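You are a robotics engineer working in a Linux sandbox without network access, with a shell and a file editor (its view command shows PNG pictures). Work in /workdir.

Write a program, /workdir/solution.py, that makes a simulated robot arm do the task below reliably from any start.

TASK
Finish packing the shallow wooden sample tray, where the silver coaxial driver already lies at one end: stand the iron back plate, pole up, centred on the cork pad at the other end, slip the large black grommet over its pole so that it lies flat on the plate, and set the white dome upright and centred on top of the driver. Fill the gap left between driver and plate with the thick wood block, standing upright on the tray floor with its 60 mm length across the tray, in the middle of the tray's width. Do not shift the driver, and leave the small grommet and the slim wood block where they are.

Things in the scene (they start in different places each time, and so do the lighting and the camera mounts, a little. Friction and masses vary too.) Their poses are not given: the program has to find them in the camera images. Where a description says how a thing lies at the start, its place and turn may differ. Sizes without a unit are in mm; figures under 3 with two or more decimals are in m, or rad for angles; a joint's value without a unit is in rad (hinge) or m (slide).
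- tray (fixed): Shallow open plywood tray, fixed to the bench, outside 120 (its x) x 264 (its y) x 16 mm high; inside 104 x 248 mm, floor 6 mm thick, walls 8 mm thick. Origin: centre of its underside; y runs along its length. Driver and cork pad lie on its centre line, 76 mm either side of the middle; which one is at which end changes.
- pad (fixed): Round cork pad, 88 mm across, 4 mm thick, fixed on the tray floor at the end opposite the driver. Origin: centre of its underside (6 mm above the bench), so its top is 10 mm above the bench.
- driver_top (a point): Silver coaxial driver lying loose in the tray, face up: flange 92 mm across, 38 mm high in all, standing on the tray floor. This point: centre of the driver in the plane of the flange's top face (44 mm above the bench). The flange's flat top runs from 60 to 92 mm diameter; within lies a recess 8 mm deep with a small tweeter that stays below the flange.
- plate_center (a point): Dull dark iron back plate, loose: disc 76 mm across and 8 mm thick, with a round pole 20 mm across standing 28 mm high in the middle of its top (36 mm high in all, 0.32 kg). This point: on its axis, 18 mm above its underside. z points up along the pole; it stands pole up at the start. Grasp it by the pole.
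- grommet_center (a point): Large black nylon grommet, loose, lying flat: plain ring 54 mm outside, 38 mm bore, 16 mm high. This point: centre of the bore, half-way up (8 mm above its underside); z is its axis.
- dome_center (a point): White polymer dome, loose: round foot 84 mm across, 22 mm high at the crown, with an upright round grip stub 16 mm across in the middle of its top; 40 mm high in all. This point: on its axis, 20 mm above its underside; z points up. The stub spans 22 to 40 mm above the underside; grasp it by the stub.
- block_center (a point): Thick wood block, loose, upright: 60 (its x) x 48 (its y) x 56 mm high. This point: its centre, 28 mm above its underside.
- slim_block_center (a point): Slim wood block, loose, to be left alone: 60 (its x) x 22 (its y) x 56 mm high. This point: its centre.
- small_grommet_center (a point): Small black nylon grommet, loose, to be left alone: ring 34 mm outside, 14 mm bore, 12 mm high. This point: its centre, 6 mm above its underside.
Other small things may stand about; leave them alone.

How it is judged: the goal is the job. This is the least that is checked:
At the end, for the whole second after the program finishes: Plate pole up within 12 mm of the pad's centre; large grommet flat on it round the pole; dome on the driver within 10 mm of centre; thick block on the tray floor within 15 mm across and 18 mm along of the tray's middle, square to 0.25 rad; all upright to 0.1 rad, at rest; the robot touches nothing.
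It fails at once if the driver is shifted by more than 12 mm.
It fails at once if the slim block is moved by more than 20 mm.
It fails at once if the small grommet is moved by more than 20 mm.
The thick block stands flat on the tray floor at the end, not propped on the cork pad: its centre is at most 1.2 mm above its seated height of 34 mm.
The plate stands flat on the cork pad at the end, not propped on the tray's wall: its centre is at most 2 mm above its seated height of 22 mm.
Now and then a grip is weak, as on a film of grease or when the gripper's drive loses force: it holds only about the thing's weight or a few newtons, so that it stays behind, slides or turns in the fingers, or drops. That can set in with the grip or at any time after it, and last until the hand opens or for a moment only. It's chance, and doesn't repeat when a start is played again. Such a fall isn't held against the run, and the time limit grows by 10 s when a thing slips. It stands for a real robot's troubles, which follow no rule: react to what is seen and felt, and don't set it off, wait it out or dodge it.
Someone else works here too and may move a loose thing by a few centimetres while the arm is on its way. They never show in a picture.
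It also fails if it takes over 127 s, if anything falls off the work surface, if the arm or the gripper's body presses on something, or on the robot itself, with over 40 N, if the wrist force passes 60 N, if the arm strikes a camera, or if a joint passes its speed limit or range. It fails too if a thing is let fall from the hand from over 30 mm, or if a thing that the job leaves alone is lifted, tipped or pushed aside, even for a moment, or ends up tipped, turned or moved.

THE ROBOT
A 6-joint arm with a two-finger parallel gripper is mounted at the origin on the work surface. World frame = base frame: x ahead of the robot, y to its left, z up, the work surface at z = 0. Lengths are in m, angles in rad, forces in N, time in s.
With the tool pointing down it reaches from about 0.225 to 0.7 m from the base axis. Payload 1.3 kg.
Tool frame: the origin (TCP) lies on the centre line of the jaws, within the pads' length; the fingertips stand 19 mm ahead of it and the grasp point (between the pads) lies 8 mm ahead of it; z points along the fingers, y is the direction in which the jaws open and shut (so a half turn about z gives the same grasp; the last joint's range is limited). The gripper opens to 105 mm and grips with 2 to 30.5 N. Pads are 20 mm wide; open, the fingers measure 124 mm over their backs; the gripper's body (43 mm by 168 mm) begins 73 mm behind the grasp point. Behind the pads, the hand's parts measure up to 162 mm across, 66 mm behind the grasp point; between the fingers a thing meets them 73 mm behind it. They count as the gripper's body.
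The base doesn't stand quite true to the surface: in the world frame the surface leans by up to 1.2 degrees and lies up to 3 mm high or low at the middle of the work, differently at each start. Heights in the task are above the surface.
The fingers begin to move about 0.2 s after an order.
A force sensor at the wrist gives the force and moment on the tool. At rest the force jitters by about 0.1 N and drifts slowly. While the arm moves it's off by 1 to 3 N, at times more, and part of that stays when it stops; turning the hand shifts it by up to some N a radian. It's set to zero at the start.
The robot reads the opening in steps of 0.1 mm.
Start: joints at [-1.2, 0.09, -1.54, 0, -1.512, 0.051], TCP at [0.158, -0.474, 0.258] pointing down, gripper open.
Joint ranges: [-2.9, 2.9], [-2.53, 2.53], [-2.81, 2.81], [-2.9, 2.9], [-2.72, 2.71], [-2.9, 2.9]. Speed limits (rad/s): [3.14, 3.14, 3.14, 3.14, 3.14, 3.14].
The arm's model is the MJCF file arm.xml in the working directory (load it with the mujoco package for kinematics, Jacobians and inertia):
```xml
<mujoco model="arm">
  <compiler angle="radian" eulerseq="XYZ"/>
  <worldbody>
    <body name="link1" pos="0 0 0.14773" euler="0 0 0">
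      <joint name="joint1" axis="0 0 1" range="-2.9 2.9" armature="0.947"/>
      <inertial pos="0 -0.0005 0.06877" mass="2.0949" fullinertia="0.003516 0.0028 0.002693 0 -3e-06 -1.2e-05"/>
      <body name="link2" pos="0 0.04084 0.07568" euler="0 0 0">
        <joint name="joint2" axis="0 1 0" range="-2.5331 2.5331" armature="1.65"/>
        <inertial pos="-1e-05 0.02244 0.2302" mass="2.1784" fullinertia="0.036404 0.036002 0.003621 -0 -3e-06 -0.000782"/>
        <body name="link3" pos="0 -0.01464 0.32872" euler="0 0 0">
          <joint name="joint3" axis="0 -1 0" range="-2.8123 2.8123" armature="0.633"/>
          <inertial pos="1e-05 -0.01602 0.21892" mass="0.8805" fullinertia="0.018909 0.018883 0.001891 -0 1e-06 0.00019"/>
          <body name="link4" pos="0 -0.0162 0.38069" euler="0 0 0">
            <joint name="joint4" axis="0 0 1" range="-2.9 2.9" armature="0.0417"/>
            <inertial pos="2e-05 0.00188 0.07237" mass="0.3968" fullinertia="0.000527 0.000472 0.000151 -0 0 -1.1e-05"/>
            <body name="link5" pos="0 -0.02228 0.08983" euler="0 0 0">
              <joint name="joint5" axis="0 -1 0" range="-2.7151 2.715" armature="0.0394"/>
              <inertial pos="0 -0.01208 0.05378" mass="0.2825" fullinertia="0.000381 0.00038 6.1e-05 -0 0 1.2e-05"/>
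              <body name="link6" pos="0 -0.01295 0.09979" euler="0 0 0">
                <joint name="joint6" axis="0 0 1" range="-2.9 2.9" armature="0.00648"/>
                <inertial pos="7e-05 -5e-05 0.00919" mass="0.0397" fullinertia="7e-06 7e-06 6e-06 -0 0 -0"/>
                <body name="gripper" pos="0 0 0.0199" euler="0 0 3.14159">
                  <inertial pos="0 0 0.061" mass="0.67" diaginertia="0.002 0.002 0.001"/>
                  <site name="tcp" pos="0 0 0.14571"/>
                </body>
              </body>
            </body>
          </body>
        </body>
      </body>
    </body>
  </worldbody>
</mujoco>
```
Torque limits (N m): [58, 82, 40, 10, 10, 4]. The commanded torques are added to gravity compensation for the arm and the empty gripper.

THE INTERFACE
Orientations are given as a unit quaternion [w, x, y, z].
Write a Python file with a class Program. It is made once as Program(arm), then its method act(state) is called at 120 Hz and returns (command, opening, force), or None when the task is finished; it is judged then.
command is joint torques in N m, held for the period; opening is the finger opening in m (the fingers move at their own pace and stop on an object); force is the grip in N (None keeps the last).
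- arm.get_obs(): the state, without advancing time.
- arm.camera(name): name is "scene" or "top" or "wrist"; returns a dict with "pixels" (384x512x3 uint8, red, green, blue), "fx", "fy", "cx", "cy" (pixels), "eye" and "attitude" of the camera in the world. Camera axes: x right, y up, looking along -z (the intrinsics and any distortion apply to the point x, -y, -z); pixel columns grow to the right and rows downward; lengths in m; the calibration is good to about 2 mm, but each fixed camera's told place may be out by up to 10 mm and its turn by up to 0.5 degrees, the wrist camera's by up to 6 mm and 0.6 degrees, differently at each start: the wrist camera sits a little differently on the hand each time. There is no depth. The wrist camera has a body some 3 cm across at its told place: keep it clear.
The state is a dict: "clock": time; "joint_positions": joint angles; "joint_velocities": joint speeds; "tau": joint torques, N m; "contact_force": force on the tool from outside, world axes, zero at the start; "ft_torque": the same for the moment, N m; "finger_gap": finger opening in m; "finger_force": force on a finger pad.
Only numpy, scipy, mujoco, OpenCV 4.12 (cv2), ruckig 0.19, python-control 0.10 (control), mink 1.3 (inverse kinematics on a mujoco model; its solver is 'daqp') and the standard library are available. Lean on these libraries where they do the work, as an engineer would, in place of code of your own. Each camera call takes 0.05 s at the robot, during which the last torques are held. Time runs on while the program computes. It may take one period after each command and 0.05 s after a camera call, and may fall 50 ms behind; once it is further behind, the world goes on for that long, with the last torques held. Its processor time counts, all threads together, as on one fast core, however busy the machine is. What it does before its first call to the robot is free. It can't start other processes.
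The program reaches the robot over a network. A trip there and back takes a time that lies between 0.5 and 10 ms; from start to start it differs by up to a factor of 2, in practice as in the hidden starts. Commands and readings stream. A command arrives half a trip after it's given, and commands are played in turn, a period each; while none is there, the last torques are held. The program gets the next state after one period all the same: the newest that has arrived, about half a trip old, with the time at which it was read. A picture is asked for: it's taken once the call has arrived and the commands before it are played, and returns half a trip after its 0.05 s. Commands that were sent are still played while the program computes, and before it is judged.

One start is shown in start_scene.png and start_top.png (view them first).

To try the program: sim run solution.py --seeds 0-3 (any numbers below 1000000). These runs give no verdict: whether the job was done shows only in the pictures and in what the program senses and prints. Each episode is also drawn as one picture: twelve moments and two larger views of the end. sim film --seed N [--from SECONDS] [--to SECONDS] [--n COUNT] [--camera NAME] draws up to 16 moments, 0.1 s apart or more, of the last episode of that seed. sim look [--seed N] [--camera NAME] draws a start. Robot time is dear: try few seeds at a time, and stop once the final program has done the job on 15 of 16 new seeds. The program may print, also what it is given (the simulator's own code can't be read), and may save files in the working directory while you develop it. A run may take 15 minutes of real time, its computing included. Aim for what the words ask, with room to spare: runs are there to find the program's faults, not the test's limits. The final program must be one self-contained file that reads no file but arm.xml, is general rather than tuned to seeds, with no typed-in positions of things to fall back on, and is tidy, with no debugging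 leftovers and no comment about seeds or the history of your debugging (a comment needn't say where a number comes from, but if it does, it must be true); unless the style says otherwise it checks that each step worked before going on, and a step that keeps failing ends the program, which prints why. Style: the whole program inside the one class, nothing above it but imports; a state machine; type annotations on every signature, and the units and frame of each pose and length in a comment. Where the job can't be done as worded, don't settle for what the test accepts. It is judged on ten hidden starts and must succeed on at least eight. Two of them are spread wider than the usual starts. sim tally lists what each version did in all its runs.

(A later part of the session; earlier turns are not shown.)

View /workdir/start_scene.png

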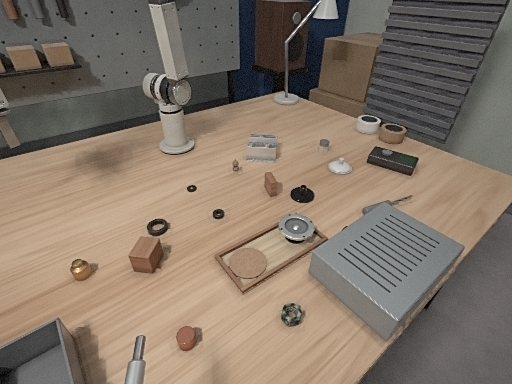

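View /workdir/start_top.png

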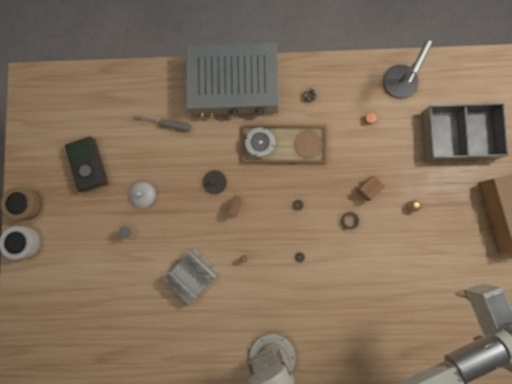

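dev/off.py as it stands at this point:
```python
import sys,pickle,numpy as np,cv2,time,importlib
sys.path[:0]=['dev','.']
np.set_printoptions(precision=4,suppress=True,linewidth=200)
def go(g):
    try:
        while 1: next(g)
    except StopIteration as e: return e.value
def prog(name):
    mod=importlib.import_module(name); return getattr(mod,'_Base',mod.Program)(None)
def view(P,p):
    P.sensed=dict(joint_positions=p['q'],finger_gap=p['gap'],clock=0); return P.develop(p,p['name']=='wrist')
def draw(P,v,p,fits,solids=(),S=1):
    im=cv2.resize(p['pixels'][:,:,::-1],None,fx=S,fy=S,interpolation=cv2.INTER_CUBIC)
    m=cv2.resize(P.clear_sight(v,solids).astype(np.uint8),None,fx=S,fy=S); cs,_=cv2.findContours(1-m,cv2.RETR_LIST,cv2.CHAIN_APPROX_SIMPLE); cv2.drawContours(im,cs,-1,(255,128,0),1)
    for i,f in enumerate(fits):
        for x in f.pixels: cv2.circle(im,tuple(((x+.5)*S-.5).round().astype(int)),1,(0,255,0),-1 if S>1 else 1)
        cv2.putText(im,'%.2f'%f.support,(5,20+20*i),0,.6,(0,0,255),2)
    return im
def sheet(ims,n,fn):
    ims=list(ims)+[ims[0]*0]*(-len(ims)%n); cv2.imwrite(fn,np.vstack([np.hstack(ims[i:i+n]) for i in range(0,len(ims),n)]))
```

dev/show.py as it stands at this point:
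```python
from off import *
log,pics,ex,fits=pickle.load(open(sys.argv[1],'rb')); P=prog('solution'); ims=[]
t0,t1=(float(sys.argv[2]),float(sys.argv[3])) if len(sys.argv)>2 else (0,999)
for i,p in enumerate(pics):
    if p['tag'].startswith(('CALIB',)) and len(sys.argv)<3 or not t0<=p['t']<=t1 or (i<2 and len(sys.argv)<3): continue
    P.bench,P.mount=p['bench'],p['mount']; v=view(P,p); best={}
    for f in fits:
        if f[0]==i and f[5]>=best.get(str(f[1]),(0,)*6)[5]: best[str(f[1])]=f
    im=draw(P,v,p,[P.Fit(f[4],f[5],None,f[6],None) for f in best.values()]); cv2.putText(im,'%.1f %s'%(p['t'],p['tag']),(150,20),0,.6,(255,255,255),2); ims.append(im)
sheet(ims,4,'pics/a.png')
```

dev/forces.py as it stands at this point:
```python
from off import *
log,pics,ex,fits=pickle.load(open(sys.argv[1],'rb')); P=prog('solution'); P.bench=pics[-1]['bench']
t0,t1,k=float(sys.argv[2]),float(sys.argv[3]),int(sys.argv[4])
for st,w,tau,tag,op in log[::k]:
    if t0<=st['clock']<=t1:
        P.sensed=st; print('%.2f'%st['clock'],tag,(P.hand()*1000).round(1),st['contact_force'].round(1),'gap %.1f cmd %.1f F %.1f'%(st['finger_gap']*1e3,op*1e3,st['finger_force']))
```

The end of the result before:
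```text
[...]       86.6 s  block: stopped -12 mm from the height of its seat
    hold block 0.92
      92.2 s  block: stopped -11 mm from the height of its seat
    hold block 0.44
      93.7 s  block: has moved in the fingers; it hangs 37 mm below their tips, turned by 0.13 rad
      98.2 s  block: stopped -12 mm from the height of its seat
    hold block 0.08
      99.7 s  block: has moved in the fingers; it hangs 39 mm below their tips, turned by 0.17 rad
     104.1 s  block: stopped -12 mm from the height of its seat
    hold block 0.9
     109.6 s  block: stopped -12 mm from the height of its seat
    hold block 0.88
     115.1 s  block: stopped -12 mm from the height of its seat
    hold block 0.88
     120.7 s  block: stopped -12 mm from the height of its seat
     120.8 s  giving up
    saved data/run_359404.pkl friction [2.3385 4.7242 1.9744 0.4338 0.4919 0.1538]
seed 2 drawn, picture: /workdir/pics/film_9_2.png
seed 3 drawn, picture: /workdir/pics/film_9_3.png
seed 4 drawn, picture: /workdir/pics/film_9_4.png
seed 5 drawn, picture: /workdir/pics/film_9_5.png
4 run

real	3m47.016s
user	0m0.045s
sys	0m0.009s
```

```bash
cd /workdir; cat > dev/t6.py <<'E'
from off import *
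ims=[]
for fn in sys.argv[1:]:
  log,pics,ex,fits=pickle.load(open(fn,'rb')); P=prog('solution'); seen=set(); print(fn,P.pose(pics[-1]['mount'])*1e3,P.pose(pics[-1]['bench'])*1e3)
  for p in pics:
    P.bench,P.mount=p['bench'],p['mount']; st,n=p['tag'].split(':')
    if st=='CARRY' and n not in seen:
        seen.add(n); v=view(P,p); part=P.PARTS[n]; T=np.linalg.inv(v.told@P.mount)@v.hand; S=2
        im=cv2.resize(p['pixels'][:,:,::-1],None,fx=S,fy=S,interpolation=cv2.INTER_CUBIC)
        pts=[np.c_[P.rim(part.shape[0])[0],np.full(72,z-part.tips)] for z in (0,part.shape[0].high)]
        if n in('plate','dome'): pts.append(np.c_[P.rim(P.Prism((part.width/2,),0,0),24)[0],np.full(24,part.height-part.tips)])
        for x in P.project(v,T,np.vstack(pts)): cv2.circle(im,tuple(((x+.5)*S-.5).round().astype(int).tolist()),1,(0,255,0),-1)
        for x in P.project(v,T,np.array([(a*.01,b*v.gap/2,0) for a in(-1,1) for b in (-1,1)])): cv2.circle(im,tuple(((x+.5)*S-.5).round().astype(int).tolist()),2,(0,0,255),-1)
        ims.append(im[320:,220:700])
sheet(ims,4,'pics/b.png')
E
python dev/t6.py data/run_357472.pkl data/run_349713.pkl data/run_359404.pkl data/run_363389.pkl; python dev/show.py data/run_359404.pkl 36 90
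```

View /workdir/pics/b.png

View /workdir/pics/a.png

```text
data/run_357472.pkl [-0.3864 -3.4835 -1.7822 -0.0575 -3.8629 -2.2788] [-0.001  -0.004  -2.4073 17.5947 -4.1378 -0.0316]
data/run_349713.pkl [-0.3018  0.2873  2.3693  1.7165  3.1784  0.45  ] [  0.1522   0.0066 -13.8034   1.541  -22.0396  -0.0106]
data/run_359404.pkl [-1.275   5.136  -1.3019 -0.5837 -1.1711 -0.5301] [ 0.0002  0.0026 -1.0801  9.4261  0.7055 -0.0048]
data/run_363389.pkl [ 0.3746  3.052  -3.7103  2.1609  0.3226  1.266 ] [ 0.049  -0.0025  9.0713 -6.7687 12.0951  0.0066]
```

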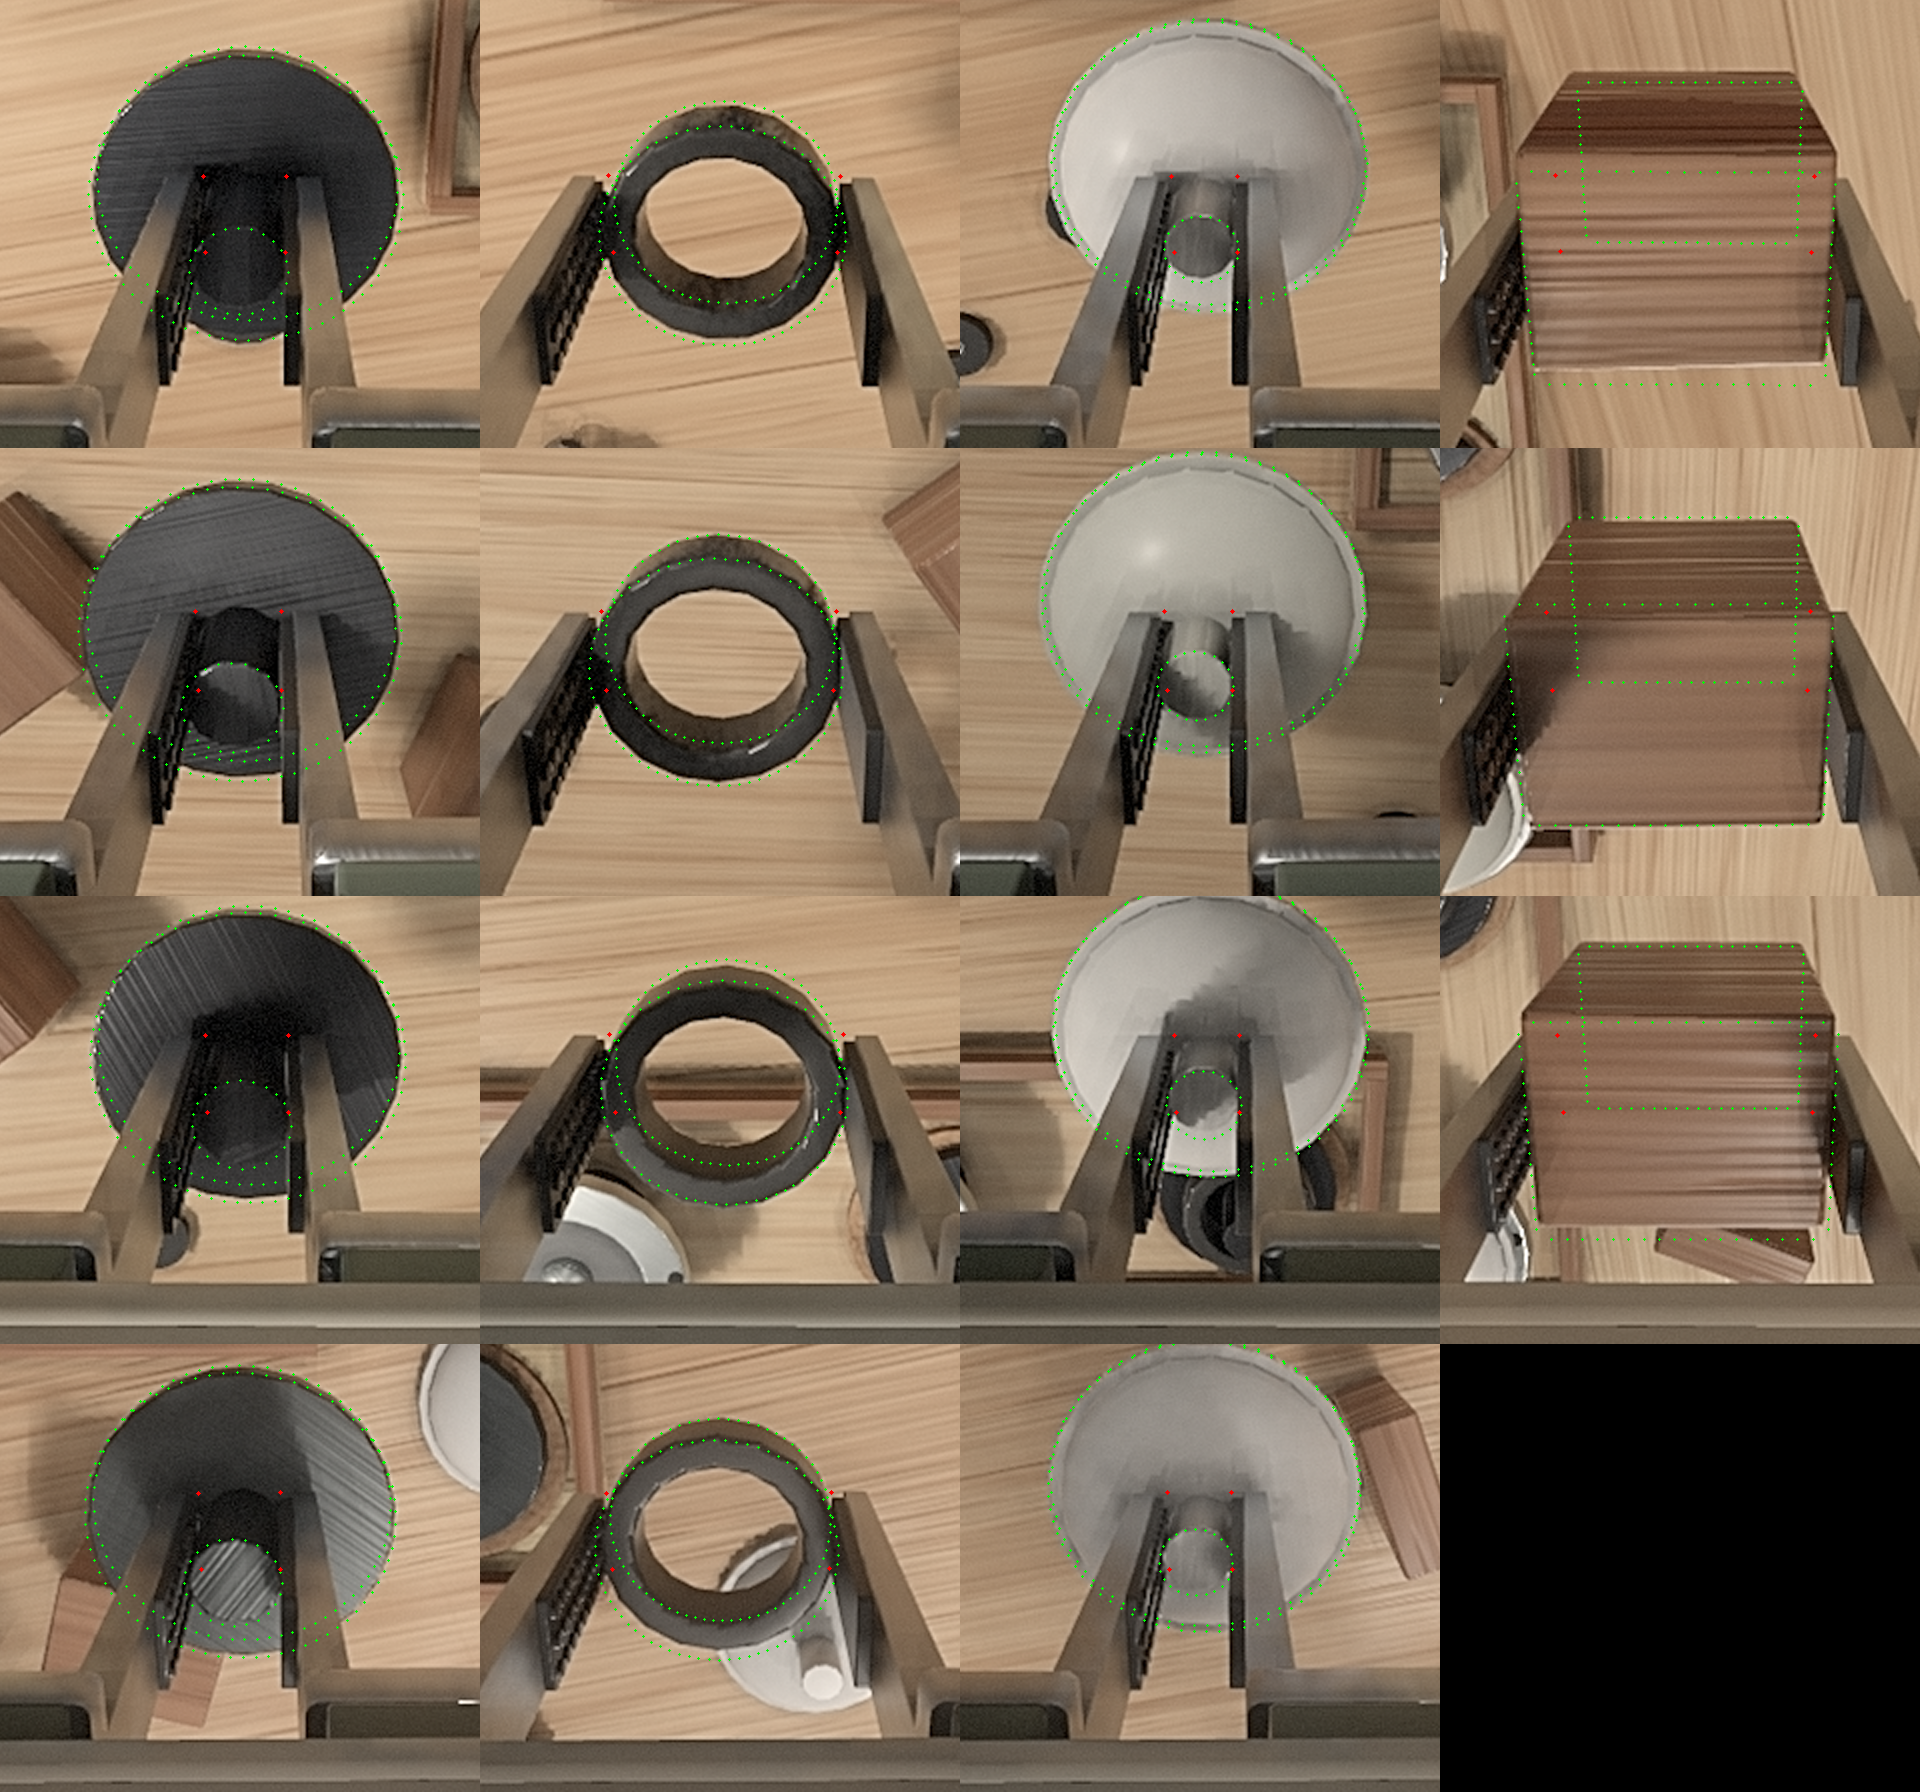

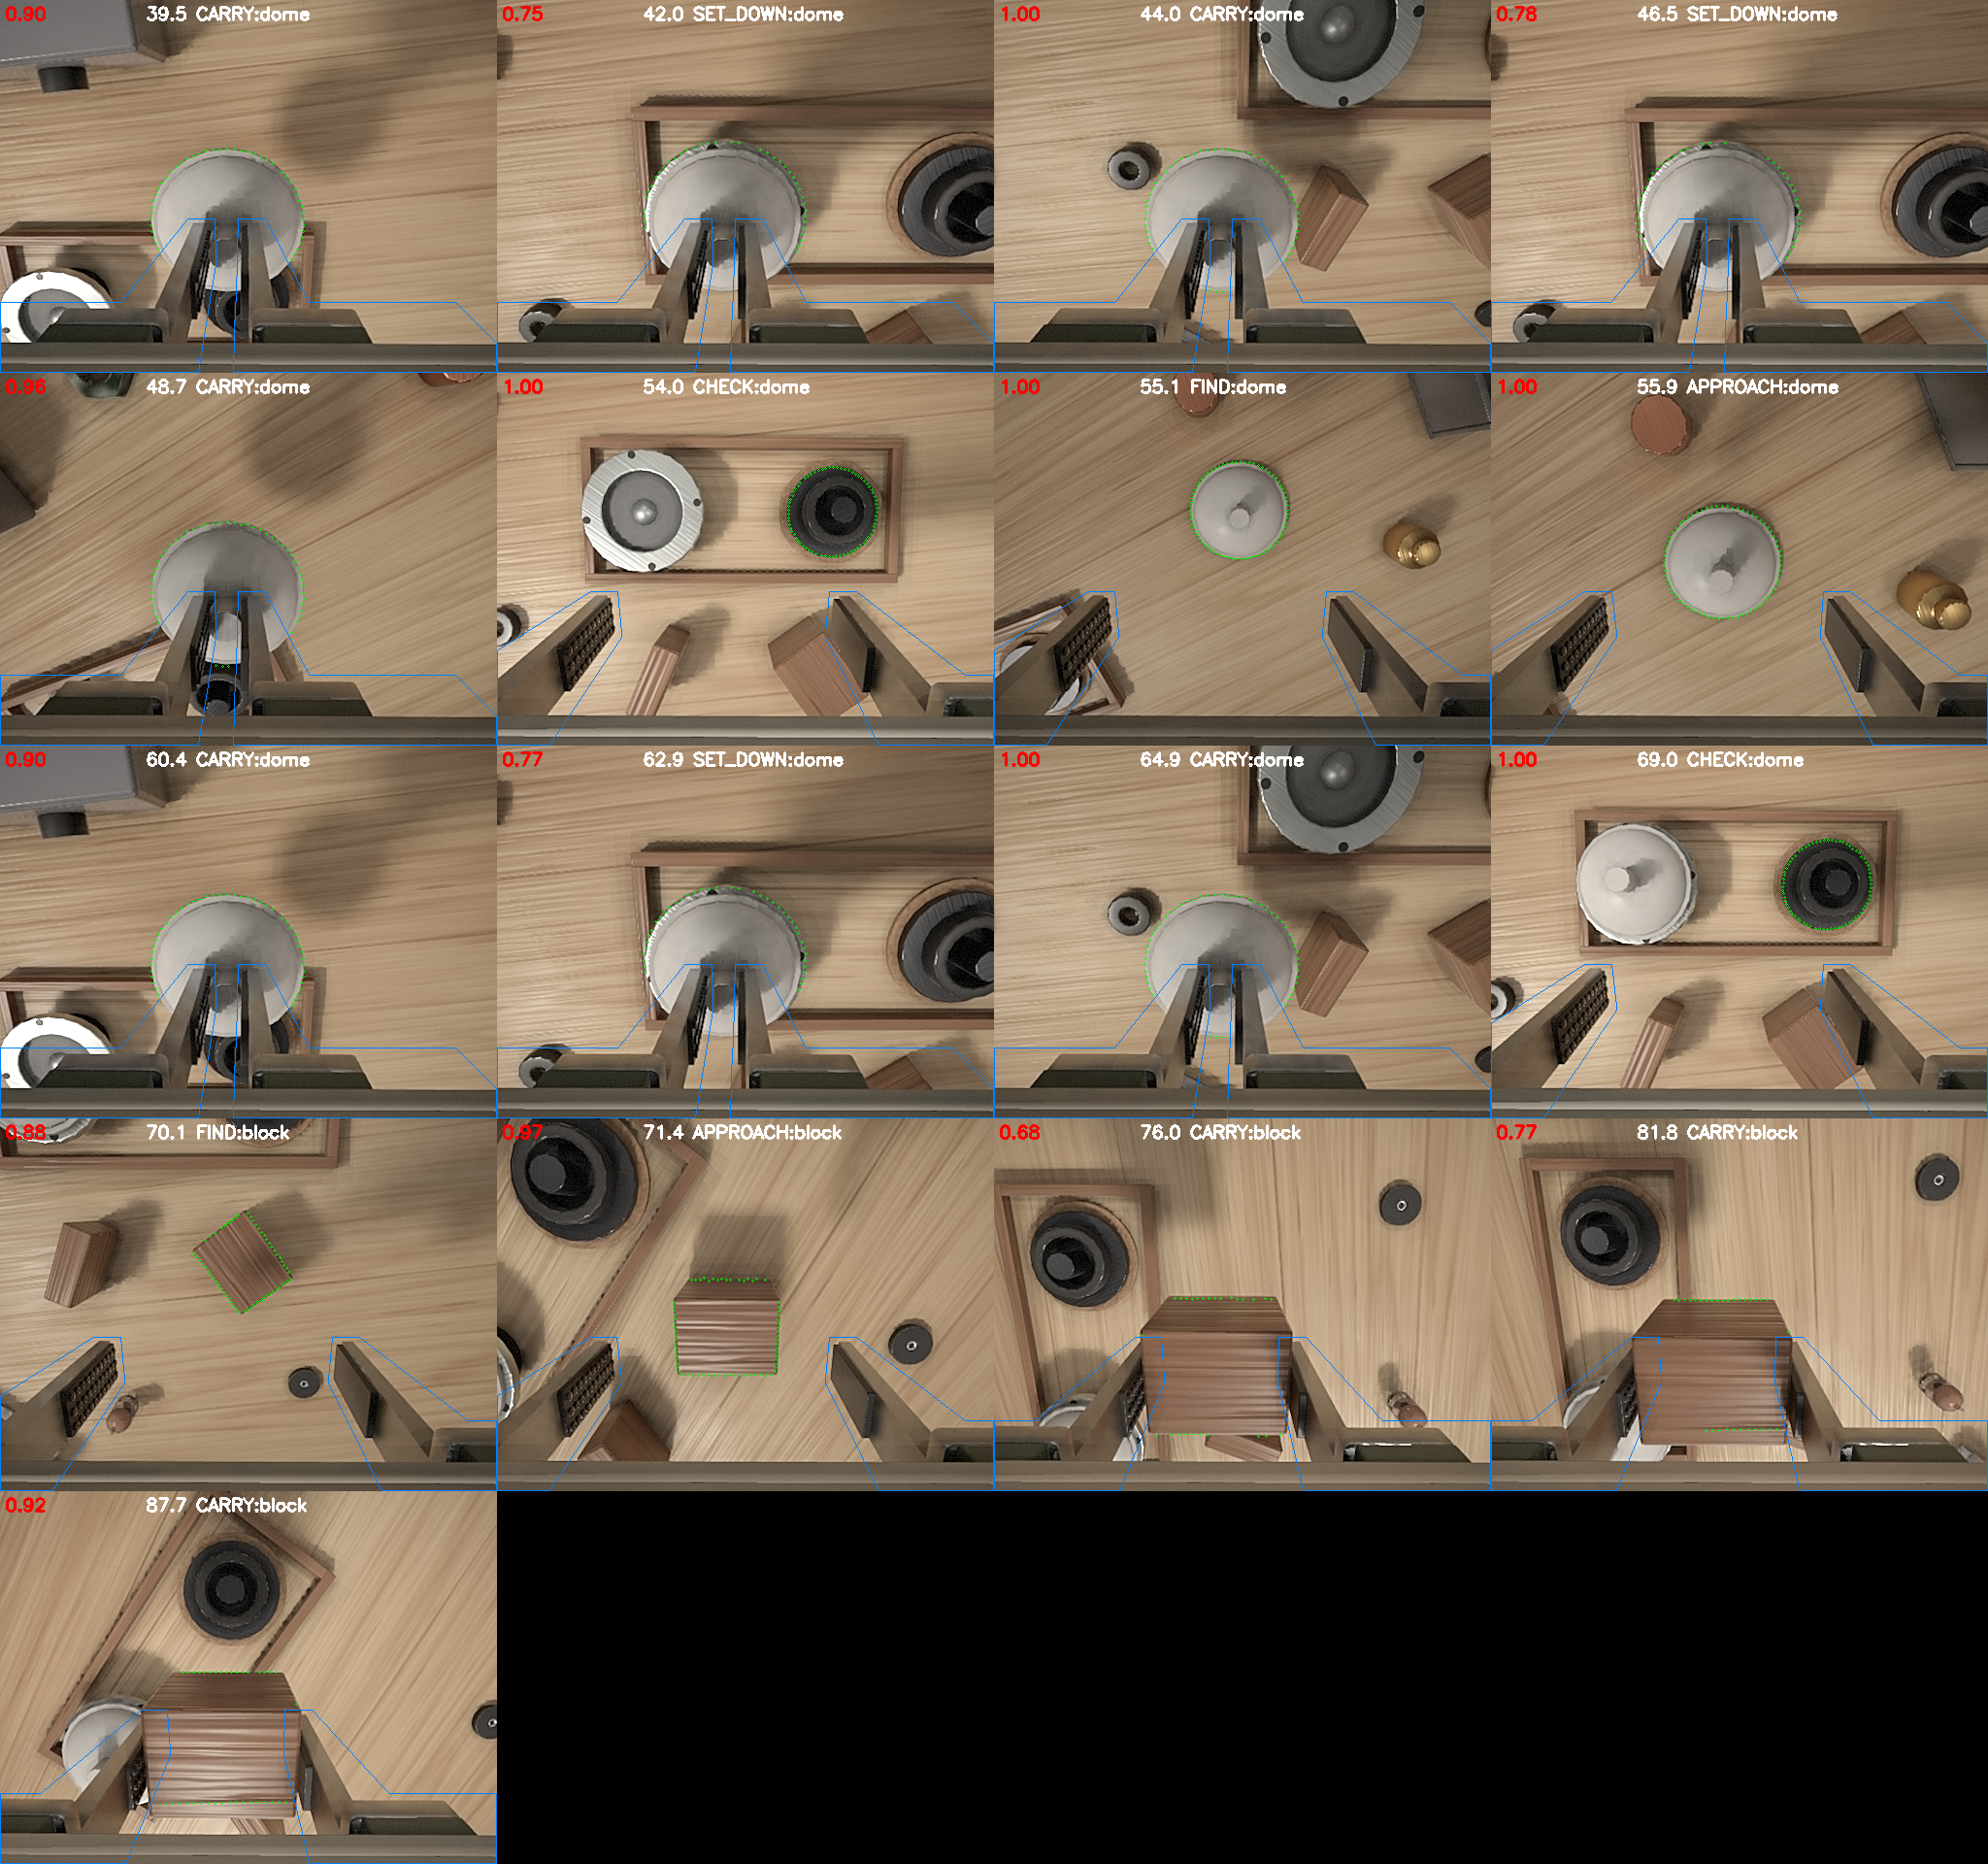

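```bash
cd /workdir; python dev/forces.py data/run_359404.pkl 41.0 42 5; python dev/forces.py data/run_359404.pkl 72.3 80.5 14
cat > dev/summ.py <<'E'
from off import *
for fn in sys.argv[1:]:
  log,pics,ex,fits=pickle.load(open(fn,'rb')); P=prog('solution'); P.bench=pics[-1]['bench']; print(fn)
  last=None
  for i,p in enumerate(pics):
    if p['tag'].startswith(('FIND','APPR')):
        f=max([f for f in fits if f[0]==i] or [None],key=lambda f:f[5] if f else 0)
        if f: print('  ',p['tag'],(f[4]*1e3).round(1),round(f[5],2))
  for a,b in zip(log,log[1:]):
    if a[3].startswith('SET') and a[4]==0 and b[4]>0:
        P.sensed=a[0]; n=a[3].split(':')[1]; z=dict(plate=10,grommet=18,dome=44,block=6)[n]; print('   release',n,'%.1f'%(P.hand()[2]*1e3-z-P.PARTS[n].tips*1e3))
E
python dev/summ.py data/run_357472.pkl data/run_349713.pkl data/run_359404.pkl data/run_363389.pkl
```

```text
41.02 SET_DOWN:dome [ 565.4   72.7   84.9   -0.2   -0.1 -110.1] [-1.  -2.1 -1.3] gap 15.1 cmd 0.0 F 25.0
41.07 SET_DOWN:dome [ 565.4   72.7   84.1   -0.2   -0.2 -110.1] [-1.1 -1.4 -0.6] gap 15.1 cmd 0.0 F 25.0
41.11 SET_DOWN:dome [ 565.4   72.7   83.9   -0.2   -0.1 -110.1] [-1.4 -1.2 -0.7] gap 15.1 cmd 0.0 F 25.0
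41.15 SET_DOWN:dome [ 565.4   72.8   84.    -0.2   -0.2 -110.1] [-0.9 -1.4 -0.4] gap 15.1 cmd 0.0 F 25.0
41.19 SET_DOWN:dome [ 565.4   72.7   83.9   -0.2   -0.2 -110.1] [-0.9 -1.3 -0.7] gap 15.1 cmd 0.0 F 25.0
41.23 SET_DOWN:dome [ 565.4   72.8   83.9   -0.2   -0.2 -110. ] [-0.9 -1.4 -0.6] gap 15.1 cmd 0.0 F 25.0
41.27 SET_DOWN:dome [ 565.4   72.8   83.9   -0.2   -0.1 -110. ] [-0.7 -1.3 -0.3] gap 15.1 cmd 0.0 F 25.0
41.32 SET_DOWN:dome [ 565.4   72.8   83.    -0.2   -0.1 -110.1] [-1.  -1.6 -0.3] gap 15.1 cmd 0.0 F 25.0
41.36 SET_DOWN:dome [ 565.3   72.8   81.8   -0.2    0.2 -110.1] [-1.2 -1.5 -0.8] gap 15.1 cmd 0.0 F 25.0
41.40 SET_DOWN:dome [ 565.3   72.8   80.9   -0.3    0.  -110. ] [-1.  -1.1 -0.9] gap 15.1 cmd 0.0 F 25.0
41.44 SET_DOWN:dome [ 565.4   72.7   80.1   -0.3   -0.  -110. ] [-1.  -1.1 -0.6] gap 15.1 cmd 0.0 F 25.0
41.48 SET_DOWN:dome [ 565.4   72.8   79.3   -0.2   -0.2 -110. ] [-0.6 -1.3 -0.7] gap 15.1 cmd 0.0 F 25.0
41.52 SET_DOWN:dome [ 565.4   72.8   78.6   -0.2   -0.3 -110.1] [-0.8 -1.9 -0.6] gap 15.1 cmd 0.0 F 25.0
41.57 SET_DOWN:dome [ 565.4   72.8   77.7   -0.2   -0.2 -110.1] [-0.9 -1.9 -1. ] gap 15.1 cmd 0.0 F 25.0
41.61 SET_DOWN:dome [ 565.4   72.8   77.    -0.2   -0.2 -110.1] [-1.2 -1.6 -0.6] gap 15.1 cmd 0.0 F 25.0
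41.65 SET_DOWN:dome [ 565.4   72.8   76.1   -0.2   -0.2 -109.9] [-1.3 -1.3 -0.9] gap 15.1 cmd 0.0 F 25.0
41.69 SET_DOWN:dome [ 565.4   72.8   75.2   -0.2   -0.1 -109.9] [-1.1 -1.4 -0.8] gap 15.1 cmd 0.0 F 25.0
41.73 SET_DOWN:dome [ 565.4   72.9   74.4   -0.2   -0.1 -109.9] [-1.  -1.3 -0.5] gap 15.1 cmd 0.0 F 25.0
41.77 SET_DOWN:dome [ 565.4   72.8   73.6   -0.3   -0.2 -109.9] [-1.  -1.3 -0.5] gap 15.1 cmd 0.0 F 25.0
41.82 SET_DOWN:dome [ 565.4   72.8   72.8   -0.3   -0.1 -109.9] [-1.  -1.4 -0.6] gap 15.1 cmd 0.0 F 25.0
41.86 SET_DOWN:dome [ 565.3   72.8   71.9   -0.3   -0.  -110. ] [-1.2 -1.  -0.5] gap 15.1 cmd 0.0 F 25.0
41.90 SET_DOWN:dome [ 565.4   72.8   71.7   -0.4   -0.2 -110. ] [-1.9 -1.5  3.2] gap 15.1 cmd 0.0 F 25.0
41.94 SET_DOWN:dome [ 565.4   72.8   71.7   -0.4   -0.  -109.9] [-1.8 -1.8  3.4] gap 15.1 cmd 0.0 F 25.0
41.98 SET_DOWN:dome [ 565.4   72.8   71.7   -0.3   -0.1 -110. ] [-1.9 -2.   3.4] gap 15.1 cmd 0.0 F 25.0
72.30 GRIP:block [  424.5   -44.5    83.     -1.     -0.5 -1054.2] [0.  0.5 0.9] gap 72.1 cmd 72.0 F 0.0
72.42 GRIP:block [  424.5   -44.6    73.9    -0.8    -0.7 -1054.4] [-0.4  0.3 -0.5] gap 72.0 cmd 72.0 F 0.0
72.53 GRIP:block [  424.5   -44.7    64.1    -0.6    -1.  -1054.6] [-0.4 -0.5 -0.9] gap 72.0 cmd 72.0 F 0.0
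72.65 GRIP:block [  424.5   -44.7    60.2    -0.8    -0.9 -1054.7] [-0.6 -0.2 -0.2] gap 72.0 cmd 72.0 F 0.0
72.77 GRIP:block [  424.5   -44.7    60.2    -0.7    -0.9 -1054.7] [-0.3 -0.4 -0. ] gap 72.0 cmd 72.0 F 0.0
72.88 GRIP:block [  424.5   -44.8    59.1    -0.9    -0.9 -1054.6] [-0.9 -0.3  0.5] gap 72.0 cmd 72.0 F 0.0
73.00 GRIP:block [  424.5   -44.8    53.3    -0.8    -1.  -1054.8] [-0.6  0.   0.4] gap 72.0 cmd 72.0 F 0.0
73.12 GRIP:block [  424.5   -44.9    47.7    -0.7    -1.1 -1054.8] [-0.2 -0.4  0.4] gap 72.0 cmd 72.0 F 0.0
73.23 GRIP:block [  424.5   -45.     41.9    -1.     -1.1 -1054.9] [-0.4 -0.3  0.2] gap 72.0 cmd 72.0 F 0.0
73.35 GRIP:block [  424.5   -44.9    36.1    -1.     -1.1 -1054.8] [-0.3  0.4  0.4] gap 72.0 cmd 72.0 F 0.0
73.47 GRIP:block [  424.4   -45.     30.3    -1.     -1.1 -1054.8] [-0.5 -0.7 -0.4] gap 72.0 cmd 72.0 F 0.0
73.58 GRIP:block [  424.6   -44.8    28.1    -0.9    -1.2 -1054.5] [-0.3 -0.2 -0. ] gap 72.0 cmd 72.0 F 0.0
73.70 GRIP:block [  424.6   -44.8    28.1    -0.9    -1.3 -1054.5] [-0.4 -0.1 -0.2] gap 72.0 cmd 0.0 F 0.0
73.82 GRIP:block [  424.5   -44.8    28.1    -1.     -1.2 -1054.4] [-0.3 -0.1 -0.1] gap 72.0 cmd 0.0 F 0.0
73.93 GRIP:block [  424.5   -44.7    28.1    -0.7    -0.8 -1054.8] [-0.8 -0.2  0. ] gap 59.9 cmd 0.0 F 25.0
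74.05 GRIP:block [  424.6   -44.7    28.1    -0.6    -0.7 -1054.8] [-0.4 -0.1 -0.2] gap 59.9 cmd 0.0 F 25.0
74.17 GRIP:block [  424.    -44.6    29.9    -1.8    -0.  -1054.8] [-0.4 -0.7 -1.2] gap 59.9 cmd 0.0 F 10.4
74.28 GRIP:block [  424.    -44.5    40.5    -1.9     0.3 -1054.7] [ 0.5 -1.2 -1.2] gap 59.9 cmd 0.0 F 9.7
74.40 GRIP:block [  424.1   -44.2    59.4    -1.6     0.3 -1054.2] [ 0.4 -0.9 -0.7] gap 59.9 cmd 0.0 F 9.7
74.52 GRIP:block [  424.2   -44.     83.5    -1.3     0.4 -1053.7] [-1.2  0.7 -1.9] gap 59.9 cmd 0.0 F 9.7
74.63 GRIP:block [  424.4   -44.1   106.2    -0.8     0.2 -1054. ] [-0.2 -0.8 -1.1] gap 59.9 cmd 0.0 F 9.7
74.75 GRIP:block [  424.5   -44.1   121.2    -0.4     0.1 -1054.2] [-0.5 -0.7 -0.9] gap 59.9 cmd 0.0 F 9.7
74.87 GRIP:block [  424.6   -44.2   127.7    -0.2    -0.  -1054.3] [-0.3 -0.2 -0.5] gap 59.9 cmd 0.0 F 9.7
74.98 CARRY:block [  424.5   -44.3   128.2    -0.2     0.  -1054.7] [-0.2 -0.  -1.1] gap 59.9 cmd 0.0 F 9.7
75.10 CARRY:block [  426.4   -42.8   128.2    -0.3     0.1 -1069.6] [-0.5  0.4 -0.1] gap 59.9 cmd 0.0 F 9.7
75.22 CARRY:block [  428.2   -41.4   128.3    -0.4     0.2 -1129.9] [ 1.1  0.6 -1.2] gap 59.9 cmd 0.0 F 9.7
75.33 CARRY:block [  430.    -40.    128.3    -0.5     0.1 -1239.9] [ 0.6  1.3 -2.4] gap 59.9 cmd 0.0 F 9.7
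75.45 CARRY:block [  431.7   -38.6   128.4    -0.6     0.  -1380.7] [-0.1  0.3 -2.4] gap 59.9 cmd 0.0 F 9.7
75.57 CARRY:block [  433.4   -37.1   128.4    -0.7    -0.  -1518.7] [ 0.8 -0.2 -2. ] gap 59.9 cmd 0.0 F 9.7
75.68 CARRY:block [  435.1   -35.5   128.4    -0.9    -0.1 -1621. ] [ 0.8 -0.1 -0.7] gap 59.9 cmd 0.0 F 9.7
75.80 CARRY:block [  437.    -34.1   128.4    -1.     -0.2 -1671.7] [ 0.7  0.4 -0.9] gap 59.9 cmd 0.0 F 9.7
75.92 CARRY:block [  438.6   -32.8   128.5    -1.     -0.1 -1678.4] [ 0.9  0.3 -0.8] gap 59.9 cmd 0.0 F 9.7
76.10 CARRY:block [  438.5   -32.8   128.4    -1.1    -0.2 -1678.5] [ 0.6  0.  -1.1] gap 59.9 cmd 0.0 F 9.7
76.22 CARRY:block [  438.5   -32.9   128.4    -1.     -0.2 -1678.5] [ 0.7 -0.1 -0.9] gap 59.9 cmd 0.0 F 9.7
76.33 CARRY:block [  438.5   -32.9   128.4    -1.1    -0.2 -1678.4] [ 0.7 -0.1 -1.1] gap 59.9 cmd 0.0 F 9.7
76.45 CARRY:block [  438.5   -32.9   128.4    -1.     -0.2 -1678.5] [ 0.7 -0.  -1. ] gap 59.9 cmd 0.0 F 9.7
76.57 CARRY:block [  438.8   -32.9   128.4    -1.2    -0.2 -1678.4] [ 0.3  0.1 -1.1] gap 59.9 cmd 0.0 F 9.7
76.68 CARRY:block [  445.3   -31.6   128.3    -1.5    -0.3 -1682. ] [ 0.2 -0.8 -1.4] gap 59.9 cmd 0.0 F 9.7
76.80 CARRY:block [  462.1   -28.3   128.4    -0.8    -0.2 -1683.9] [ 0.7  0.5 -1.1] gap 59.9 cmd 0.0 F 9.7
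76.92 CARRY:block [  488.9   -22.7   128.4     2.4     0.2 -1683.6] [-0.3 -0.5 -1.4] gap 59.9 cmd 0.0 F 9.7
77.03 CARRY:block [  517.3   -15.5   128.4     1.5     0.1 -1682.9] [ 0.9  0.3 -1.3] gap 59.9 cmd 0.0 F 9.7
77.15 CARRY:block [  540.8    -8.8   128.4     0.9     0.1 -1682.4] [ 0.3  0.1 -1.4] gap 59.9 cmd 0.0 F 9.7
77.27 CARRY:block [  554.5    -4.6   128.5     0.4     0.  -1681.8] [ 2.1  0.1 -1.3] gap 59.9 cmd 0.0 F 9.7
77.38 CARRY:block [  558.7    -3.3   128.4     0.3     0.  -1681.4] [ 0.6  0.1 -1.1] gap 59.9 cmd 0.0 F 9.7
77.50 SET_DOWN:block [  558.8    -3.3   128.4     0.3     0.  -1681.4] [ 0.6 -0.  -1. ] gap 59.9 cmd 0.0 F 9.7
77.62 SET_DOWN:block [  559.6    -3.3   126.9     3.6     0.5 -1681.4] [ 1.1 -0.5 -0. ] gap 59.9 cmd 0.0 F 9.7
77.73 SET_DOWN:block [  559.5    -3.4   118.1     3.      0.3 -1681.6] [ 0.5 -0.7 -0.2] gap 59.9 cmd 0.0 F 9.7
77.85 SET_DOWN:block [  559.1    -3.5   104.8     1.2     0.  -1681.8] [ 0.4 -0.6 -0.4] gap 59.9 cmd 0.0 F 9.7
77.97 SET_DOWN:block [  558.9    -3.5    91.      0.5    -0.2 -1681.7] [0.3 0.5 0.1] gap 59.9 cmd 0.0 F 9.7
78.08 SET_DOWN:block [  558.9    -3.5    77.      0.3    -0.3 -1681.8] [-0.   0.2 -1. ] gap 59.9 cmd 0.0 F 9.7
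78.20 SET_DOWN:block [  558.9    -3.6    63.5     0.3    -0.4 -1681.8] [ 0.4 -0.4 -1. ] gap 59.9 cmd 0.0 F 9.7
78.32 SET_DOWN:block [  558.8    -3.5    55.6     0.1    -0.5 -1681.7] [ 0.5  0.4 -0.8] gap 59.9 cmd 0.0 F 9.7
78.43 SET_DOWN:block [  558.9    -3.5    54.7     0.3    -0.5 -1681.6] [ 0.5  0.3 -0.7] gap 59.9 cmd 0.0 F 9.7
78.55 SET_DOWN:block [  558.8    -3.5    54.7     0.2    -0.5 -1681.7] [ 0.3 -0.1 -0.8] gap 59.9 cmd 0.0 F 9.7
78.67 SET_DOWN:block [  558.7    -3.5    52.2    -0.1    -0.6 -1681.7] [ 0.5 -0.4 -0.6] gap 59.9 cmd 0.0 F 9.7
78.78 SET_DOWN:block [  558.8    -3.5    50.      0.3    -0.5 -1681.6] [ 0.7 -0.1 -0.7] gap 59.9 cmd 0.0 F 9.7
78.90 SET_DOWN:block [  558.8    -3.5    47.6     0.     -0.6 -1681.6] [ 0.7 -0.1 -0.9] gap 59.9 cmd 0.0 F 9.7
79.02 SET_DOWN:block [  558.8    -3.5    45.3     0.1    -0.6 -1681.7] [ 0.7  0.2 -1. ] gap 59.9 cmd 0.0 F 9.7
79.13 SET_DOWN:block [  558.8    -3.5    43.      0.1    -0.6 -1681.6] [ 1.3  0.2 -0.8] gap 59.9 cmd 0.0 F 9.7
79.25 SET_DOWN:block [  558.8    -3.5    40.6     0.     -0.6 -1681.6] [ 0.5  0.4 -0.5] gap 59.9 cmd 0.0 F 9.7
79.37 SET_DOWN:block [  558.8    -3.4    38.4     0.1    -0.6 -1681.5] [ 1.1  0.4 -0.7] gap 59.9 cmd 0.0 F 9.7
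79.48 SET_DOWN:block [  558.8    -3.5    36.      0.1    -0.7 -1681.6] [ 0.3 -0.1 -0.8] gap 59.9 cmd 0.0 F 9.7
79.60 SET_DOWN:block [  558.8    -3.4    34.1    -0.1    -0.7 -1681.4] [0.6 0.  0.9] gap 59.9 cmd 0.0 F 9.7
79.72 SET_DOWN:block [  558.8    -3.5    32.     -0.3    -0.8 -1681.5] [0.2 0.1 0.3] gap 59.9 cmd 0.0 F 9.7
79.83 SET_DOWN:block [  558.8    -3.5    29.2    -0.     -0.7 -1681.6] [ 0.5 -0.2  1.2] gap 59.9 cmd 0.0 F 9.7
79.95 SET_DOWN:block [  558.8    -3.5    27.6    -0.1    -0.7 -1681.5] [ 0.6 -0.2 -0. ] gap 59.9 cmd 0.0 F 9.7
80.07 SET_DOWN:block [  558.7    -3.4    27.9    -0.2    -0.8 -1681.4] [ 0.5  0.3 -1. ] gap 59.9 cmd 0.0 F 9.7
80.18 SET_DOWN:block [  558.5    -3.4    34.8    -1.2    -0.8 -1681.4] [ 0.4  0.6 -1.6] gap 59.9 cmd 0.0 F 9.7
80.30 SET_DOWN:block [  558.5    -3.2    49.9    -1.     -0.7 -1681.1] [ 0.5  0.8 -1.7] gap 59.9 cmd 0.0 F 9.7
80.42 SET_DOWN:block [  558.6    -2.9    72.7    -0.7    -0.5 -1680.6] [ 0.1  0.1 -0.2] gap 59.9 cmd 0.0 F 9.7
data/run_357472.pkl
   FIND:plate [635.2 276.9  -0.   -0.   -0.  -35.3] 1.0
   APPROACH:plate [635.4 276.8  -0.   -0.   -0.1   1.7] 0.94
   FIND:grommet [466.9  87.5  -0.   -0.    0.    8.1] 0.96
   APPROACH:grommet [467.   88.   -0.   -0.    0.   12.5] 0.92
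   FIND:dome [ 327.4 -270.9    0.1    0.     0.1    0.3] 1.0
   APPROACH:dome [ 327.2 -270.4    0.2    0.1    0.1    0. ] 1.0
   FIND:block [ 497.4 -387.    -1.4   48.4   26.4 1743.2] 0.97
   APPROACH:block [ 497.7 -382.4   -6.8   13.     2.1 1730.7] 0.99
   release plate 1.5
   release grommet 0.6
   release dome -0.2
   release block -0.6
data/run_349713.pkl
   FIND:plate [ 490.9 -362.8   -0.    -0.    -0.    -8.1] 1.0
   APPROACH:plate [ 491.1 -362.7   -0.    -0.    -0.    -3.9] 1.0
   FIND:plate [ 492.7 -364.3   -0.     0.     0.    13.8] 1.0
   APPROACH:plate [ 492.8 -364.3   -0.    -0.    -0.    -2.4] 1.0
   FIND:grommet [480.3 410.1   0.    0.    0.  -13.7] 0.97
   APPROACH:grommet [479.6 409.6  -0.   -0.    0.  -28.6] 0.97
   FIND:dome [440.5 262.4   0.1  -0.    0.1   3.4] 0.97
   APPROACH:dome [440.  262.2   0.2  -0.1   0.2   2.1] 0.97
   FIND:block [ 494.1  -57.2   -0.9    8.9  -40.3 2249. ] 0.93
   APPROACH:block [ 493.   -57.7   -1.     8.5  -40.4 2261.3] 0.99
   release plate -3.5
   release plate 2.1
   release grommet -2.3
   release dome -0.9
   release block 0.3
data/run_359404.pkl
   FIND:plate [ 393.5 -166.6   -0.     0.    -0.    10.8] 1.0
   APPROACH:plate [ 393.6 -166.    -0.    -0.    -0.1   -1.8] 0.99
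   FIND:grommet [558.1 412.5  -0.   -0.    0.    0.4] 0.92
   APPROACH:grommet [557.6 412.9  -0.  -10.9  30.5 -24. ] 0.93
   FIND:dome [ 600.5 -320.3    0.     0.     0.    -0. ] 1.0
   APPROACH:dome [ 600.6 -320.1    0.     0.     0.     0. ] 1.0
   FIND:dome [ 601.3 -320.5    0.1    0.     0.     0. ] 1.0
   APPROACH:dome [ 601.5 -320.3    0.     0.     0.    -0. ] 1.0
   FIND:block [ 425.   -46.7   -0.1    0.4    0.  2086.1] 0.88
   APPROACH:block [ 424.5  -44.3   -5.3  -15.8  -13.1 2081.8] 0.97
   release plate 0.9
   release grommet -3.7
   release dome -43.8
   release dome 3.2
data/run_363389.pkl
   FIND:plate [402.5 218.7  -0.   -0.    0.    3.5] 1.0
   APPROACH:plate [402.1 218.3  -0.   -0.   -0.1   7.7] 1.0
   FIND:grommet [ 541.6 -244.    -0.    -0.     0.    12.3] 1.0
   APPROACH:grommet [ 540.8 -243.9   -0.     0.    -0.    -8.6] 0.97
   FIND:grommet [ 584.   -12.    18.    -0.    -0.  -533.5] 0.92
   FIND:dome [ 473.3 -130.7    0.1    0.     0.    -0. ] 1.0
   APPROACH:dome [ 473.2 -130.9    0.1   -0.     0.1    0. ] 1.0
   FIND:grommet [ 541.6 -244.    -0.    -0.     0.    12.3] 0.0
   release plate 1.5
   release grommet 0.9
   release dome 1.1
```

```bash
cd /workdir; cat > dev/t7.py <<'E'
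from off import *
from scipy.optimize import least_squares
for fn in sys.argv[1:]:
    log,pics,ex,_=pickle.load(open(fn,'rb')); P=prog('solution'); S=[]; print(fn,P.pose(pics[-1]['bench'])*1e3)
    for p in pics[2:7]:
        v=view(P,p); sc,g=go(P.search_tray(v,p['driver'],.05)); so=(P.solid(P.DRIVER_BULK,P.shifted(g,y=.076,z=.006)),)
        f=go(P.fit(v,P.TRAY,g,P.UNCALIBRATED,so)); f2=go(P.fit(v,P.DRIVER,P.shifted(f.pose,y=.076,z=.006),P.LYING)); S.append((v,f,f2))
    for zf,bf in ((0,0),(1,0),(0,1),(1,1)):
        def res(x):
            r=[]; T=P.frame(x[6:12]); D=T@P.frame(np.r_[x[12],.076+x[13],.006+x[14]*zf,0,0,0])
            for v,f,f2 in S:
                C=np.linalg.inv(v.told@P.frame(x[:6]))
                p=f.points; gid=np.where(np.abs(np.hypot(p[:,0],p[:,1]+.076)-.044)<1e-6,2,np.where((np.abs(p[:,0])>.059)|(np.abs(p[:,1])>.131),0,1))
                r.append(P.misses(v,C@T,*f[2:])+bf*x[15:][gid]); r.append(P.misses(v,C@D,*f2[2:])+bf*x[18:][(np.hypot(*f2.points[:,:2].T)<.04)*1])
            return np.r_[.3*np.concatenate(r),x[:6]/.005,x[14:]*.01]
        s=least_squares(res,np.r_[np.zeros(6),f.pose,np.zeros(8)],method='lm'); T=P.frame(s.x[6:12]); print(zf,bf,(s.x[:6]*1e3).round(1),'z %.1f'%(s.x[8]*1e3),'roll,pitch',(np.array([-T[1,2],T[0,2]])*1e3).round(1),(s.x[14]*1e3).round(1),s.x[15:].round(2),'rms %.3f'%(s.fun.std()/.3))
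    # bench height from the wood's grain between FIND and APPROACH
    P.bench,P.mount=pics[-1]['bench'],pics[-1]['mount']; P.CELL=.0008; seen=set()
    for i,p in enumerate(pics):
        if p['tag'].startswith('APPR') and p['tag'] not in seen:
            seen.add(p['tag']); vs=[view(P,q) for q in pics[i-1:i+1]]; c=P.hand(); cells=P.cells(c,.13); sc=[]; hs=np.arange(-.01,.0101,.0005)
            ims=[]
            for v in vs:
                l=v.colours[...,0]; m=cv2.erode((P.likeness(v,'clutter')<.3)*P.clear_sight(v),np.ones((9,9))); ims.append(np.clip(l-cv2.GaussianBlur(l,(0,0),3),-.05,.05)*m)
            for h in hs:
                a,b=[P.flatten(v,im,cells,h) for v,im in zip(vs,ims)]; sc.append((a*b).sum()/np.sqrt((a*a).sum()*(b*b).sum()))
            print('   ',p['tag'],c[:2].round(3),'h %.1f'%(hs[np.argmax(sc)]*1e3),'ncc %.2f'%max(sc))
E
python dev/t7.py data/run_357472.pkl data/run_349713.pkl data/run_359404.pkl data/run_363389.pkl data/run_367438.pkl
```

```text
data/run_357472.pkl [-0.001  -0.004  -2.4073 17.5947 -4.1378 -0.0316]
0 0 [-0.4 -3.5 -1.8 -0.1 -3.9 -2.3] z -2.6 roll,pitch [17.6 -4.1] 0.0 [0. 0. 0. 0. 0.] rms 0.645
1 0 [-0.4 -3.5 -2.  -0.1 -3.8 -2.1] z -2.0 roll,pitch [13.  -2.5] -1.0 [0. 0. 0. 0. 0.] rms 0.640
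0 1 [-0.4 -3.5 -2.2 -0.2 -3.7 -2.2] z -2.6 roll,pitch [21.8 -6.1] 0.0 [-0.   -0.35 -0.28  0.24 -0.58] rms 0.605
1 1 [-0.5 -3.5 -2.5 -0.3 -3.7 -2. ] z -1.6 roll,pitch [14.4 -3.7] -1.9 [-0.14 -0.3  -0.26  0.34 -0.63] rms 0.590
    APPROACH:plate [0.635 0.277] h -2.0 ncc 0.75
    APPROACH:grommet [0.467 0.088] h -2.0 ncc 0.80
    APPROACH:dome [ 0.327 -0.271] h -0.5 ncc 0.86
    APPROACH:block [ 0.501 -0.384] h 2.0 ncc 0.79
data/run_349713.pkl [  0.1522   0.0066 -13.8034   1.541  -22.0396  -0.0106]
0 0 [-0.3  0.3  2.4  1.7  3.2  0.5] z -0.0 roll,pitch [  1.5 -22. ] 0.0 [0. 0. 0. 0. 0.] rms 0.548
1 0 [-0.3  0.3  2.2  1.8  3.3  0.4] z 0.4 roll,pitch [  4.4 -21. ] -0.7 [0. 0. 0. 0. 0.] rms 0.545
0 1 [-0.3  0.3  2.2  1.7  3.3  0.4] z 0.0 roll,pitch [ -0.  -23.3] 0.0 [-0.06 -0.3  -0.21  0.16 -0.05] rms 0.531
1 1 [-0.4  0.3  2.1  1.8  3.4  0.4] z 0.5 roll,pitch [  3.7 -22. ] -1.0 [-0.15 -0.26 -0.22  0.19 -0.07] rms 0.525
    APPROACH:plate [ 0.491 -0.363] h -1.0 ncc 0.83
    APPROACH:grommet [0.48 0.41] h 2.5 ncc 0.86
    APPROACH:dome [0.441 0.262] h 1.5 ncc 0.86
    APPROACH:block [ 0.497 -0.059] h 1.5 ncc 0.72
data/run_359404.pkl [ 0.0002  0.0026 -1.0801  9.4261  0.7055 -0.0048]
0 0 [-1.3  5.1 -1.3 -0.6 -1.2 -0.5] z -1.5 roll,pitch [9.4 0.7] 0.0 [0. 0. 0. 0. 0.] rms 0.571
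1 0 [-1.3  5.2 -1.5 -0.5 -1.  -0.6] z -1.1 roll,pitch [13.   1.3] -0.8 [0. 0. 0. 0. 0.] rms 0.566
0 1 [-1.2  5.1 -1.2 -0.5 -1.4 -0.5] z -1.5 roll,pitch [12.7 -0.8] 0.0 [-0.23 -0.25  0.32 -0.24 -0.01] rms 0.539
1 1 [-1.3  5.2 -1.3 -0.5 -1.2 -0.6] z -0.9 roll,pitch [17.2 -0.1] -1.3 [-0.35 -0.19  0.31 -0.2  -0.03] rms 0.530
    APPROACH:plate [ 0.393 -0.167] h -1.5 ncc 0.71
    APPROACH:grommet [0.558 0.412] h 3.5 ncc 0.72
    APPROACH:dome [ 0.6  -0.32] h -3.5 ncc 0.79
    APPROACH:block [ 0.425 -0.047] h -1.0 ncc 0.57
data/run_363389.pkl [ 0.049  -0.0025  9.0713 -6.7687 12.0951  0.0066]
0 0 [ 0.4  3.1 -3.7  2.2  0.3  1.3] z 1.5 roll,pitch [-6.8 12.1] 0.0 [0. 0. 0. 0. 0.] rms 0.547
1 0 [ 0.3  3.1 -3.9  2.2  0.4  1.3] z 1.9 roll,pitch [-3.4 12.3] -0.8 [0. 0. 0. 0. 0.] rms 0.543
0 1 [ 0.3  3.  -3.6  2.1  0.5  1.3] z 1.5 roll,pitch [-11.3  13. ] 0.0 [-0.21 -0.21 -0.5   0.15 -0.26] rms 0.511
1 1 [ 0.3  3.1 -3.8  2.2  0.7  1.3] z 2.3 roll,pitch [-5.8 13.6] -1.4 [-0.35 -0.15 -0.52  0.19 -0.28] rms 0.499
    APPROACH:plate [0.403 0.219] h 0.0 ncc 0.71
    APPROACH:grommet [ 0.542 -0.244] h -1.0 ncc 0.83
    APPROACH:dome [ 0.473 -0.131] h -1.0 ncc 0.77
data/run_367438.pkl [ 0.079   0.009   7.1431  7.0417 15.307  -0.0149]
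0 0 [ 4.8 -1.9  0.4  1.6 -0.6  0.4] z -3.0 roll,pitch [ 7.  15.3] 0.0 [0. 0. 0. 0. 0.] rms 0.562
1 0 [ 4.8 -1.9  0.1  1.6 -0.5  0.5] z -2.2 roll,pitch [ 0.4 14.5] -1.4 [0. 0. 0. 0. 0.] rms 0.551
0 1 [ 4.9 -2.   0.6  1.5 -0.7  0.2] z -2.9 roll,pitch [11.3 15.3] 0.0 [-0.4  -0.32 -0.34  0.06 -0.38] rms 0.536
1 1 [ 4.8 -1.9  0.3  1.6 -0.6  0.3] z -1.7 roll,pitch [ 1.4 14. ] -2.5 [-0.58 -0.24 -0.32  0.2  -0.44] rms 0.503
    APPROACH:plate [0.649 0.291] h -3.0 ncc 0.82
    APPROACH:grommet [0.546 0.153] h -1.0 ncc 0.79
    APPROACH:dome [ 0.507 -0.189] h 1.5 ncc 0.80
    APPROACH:block [ 0.487 -0.338] h 1.5 ncc 0.68
```

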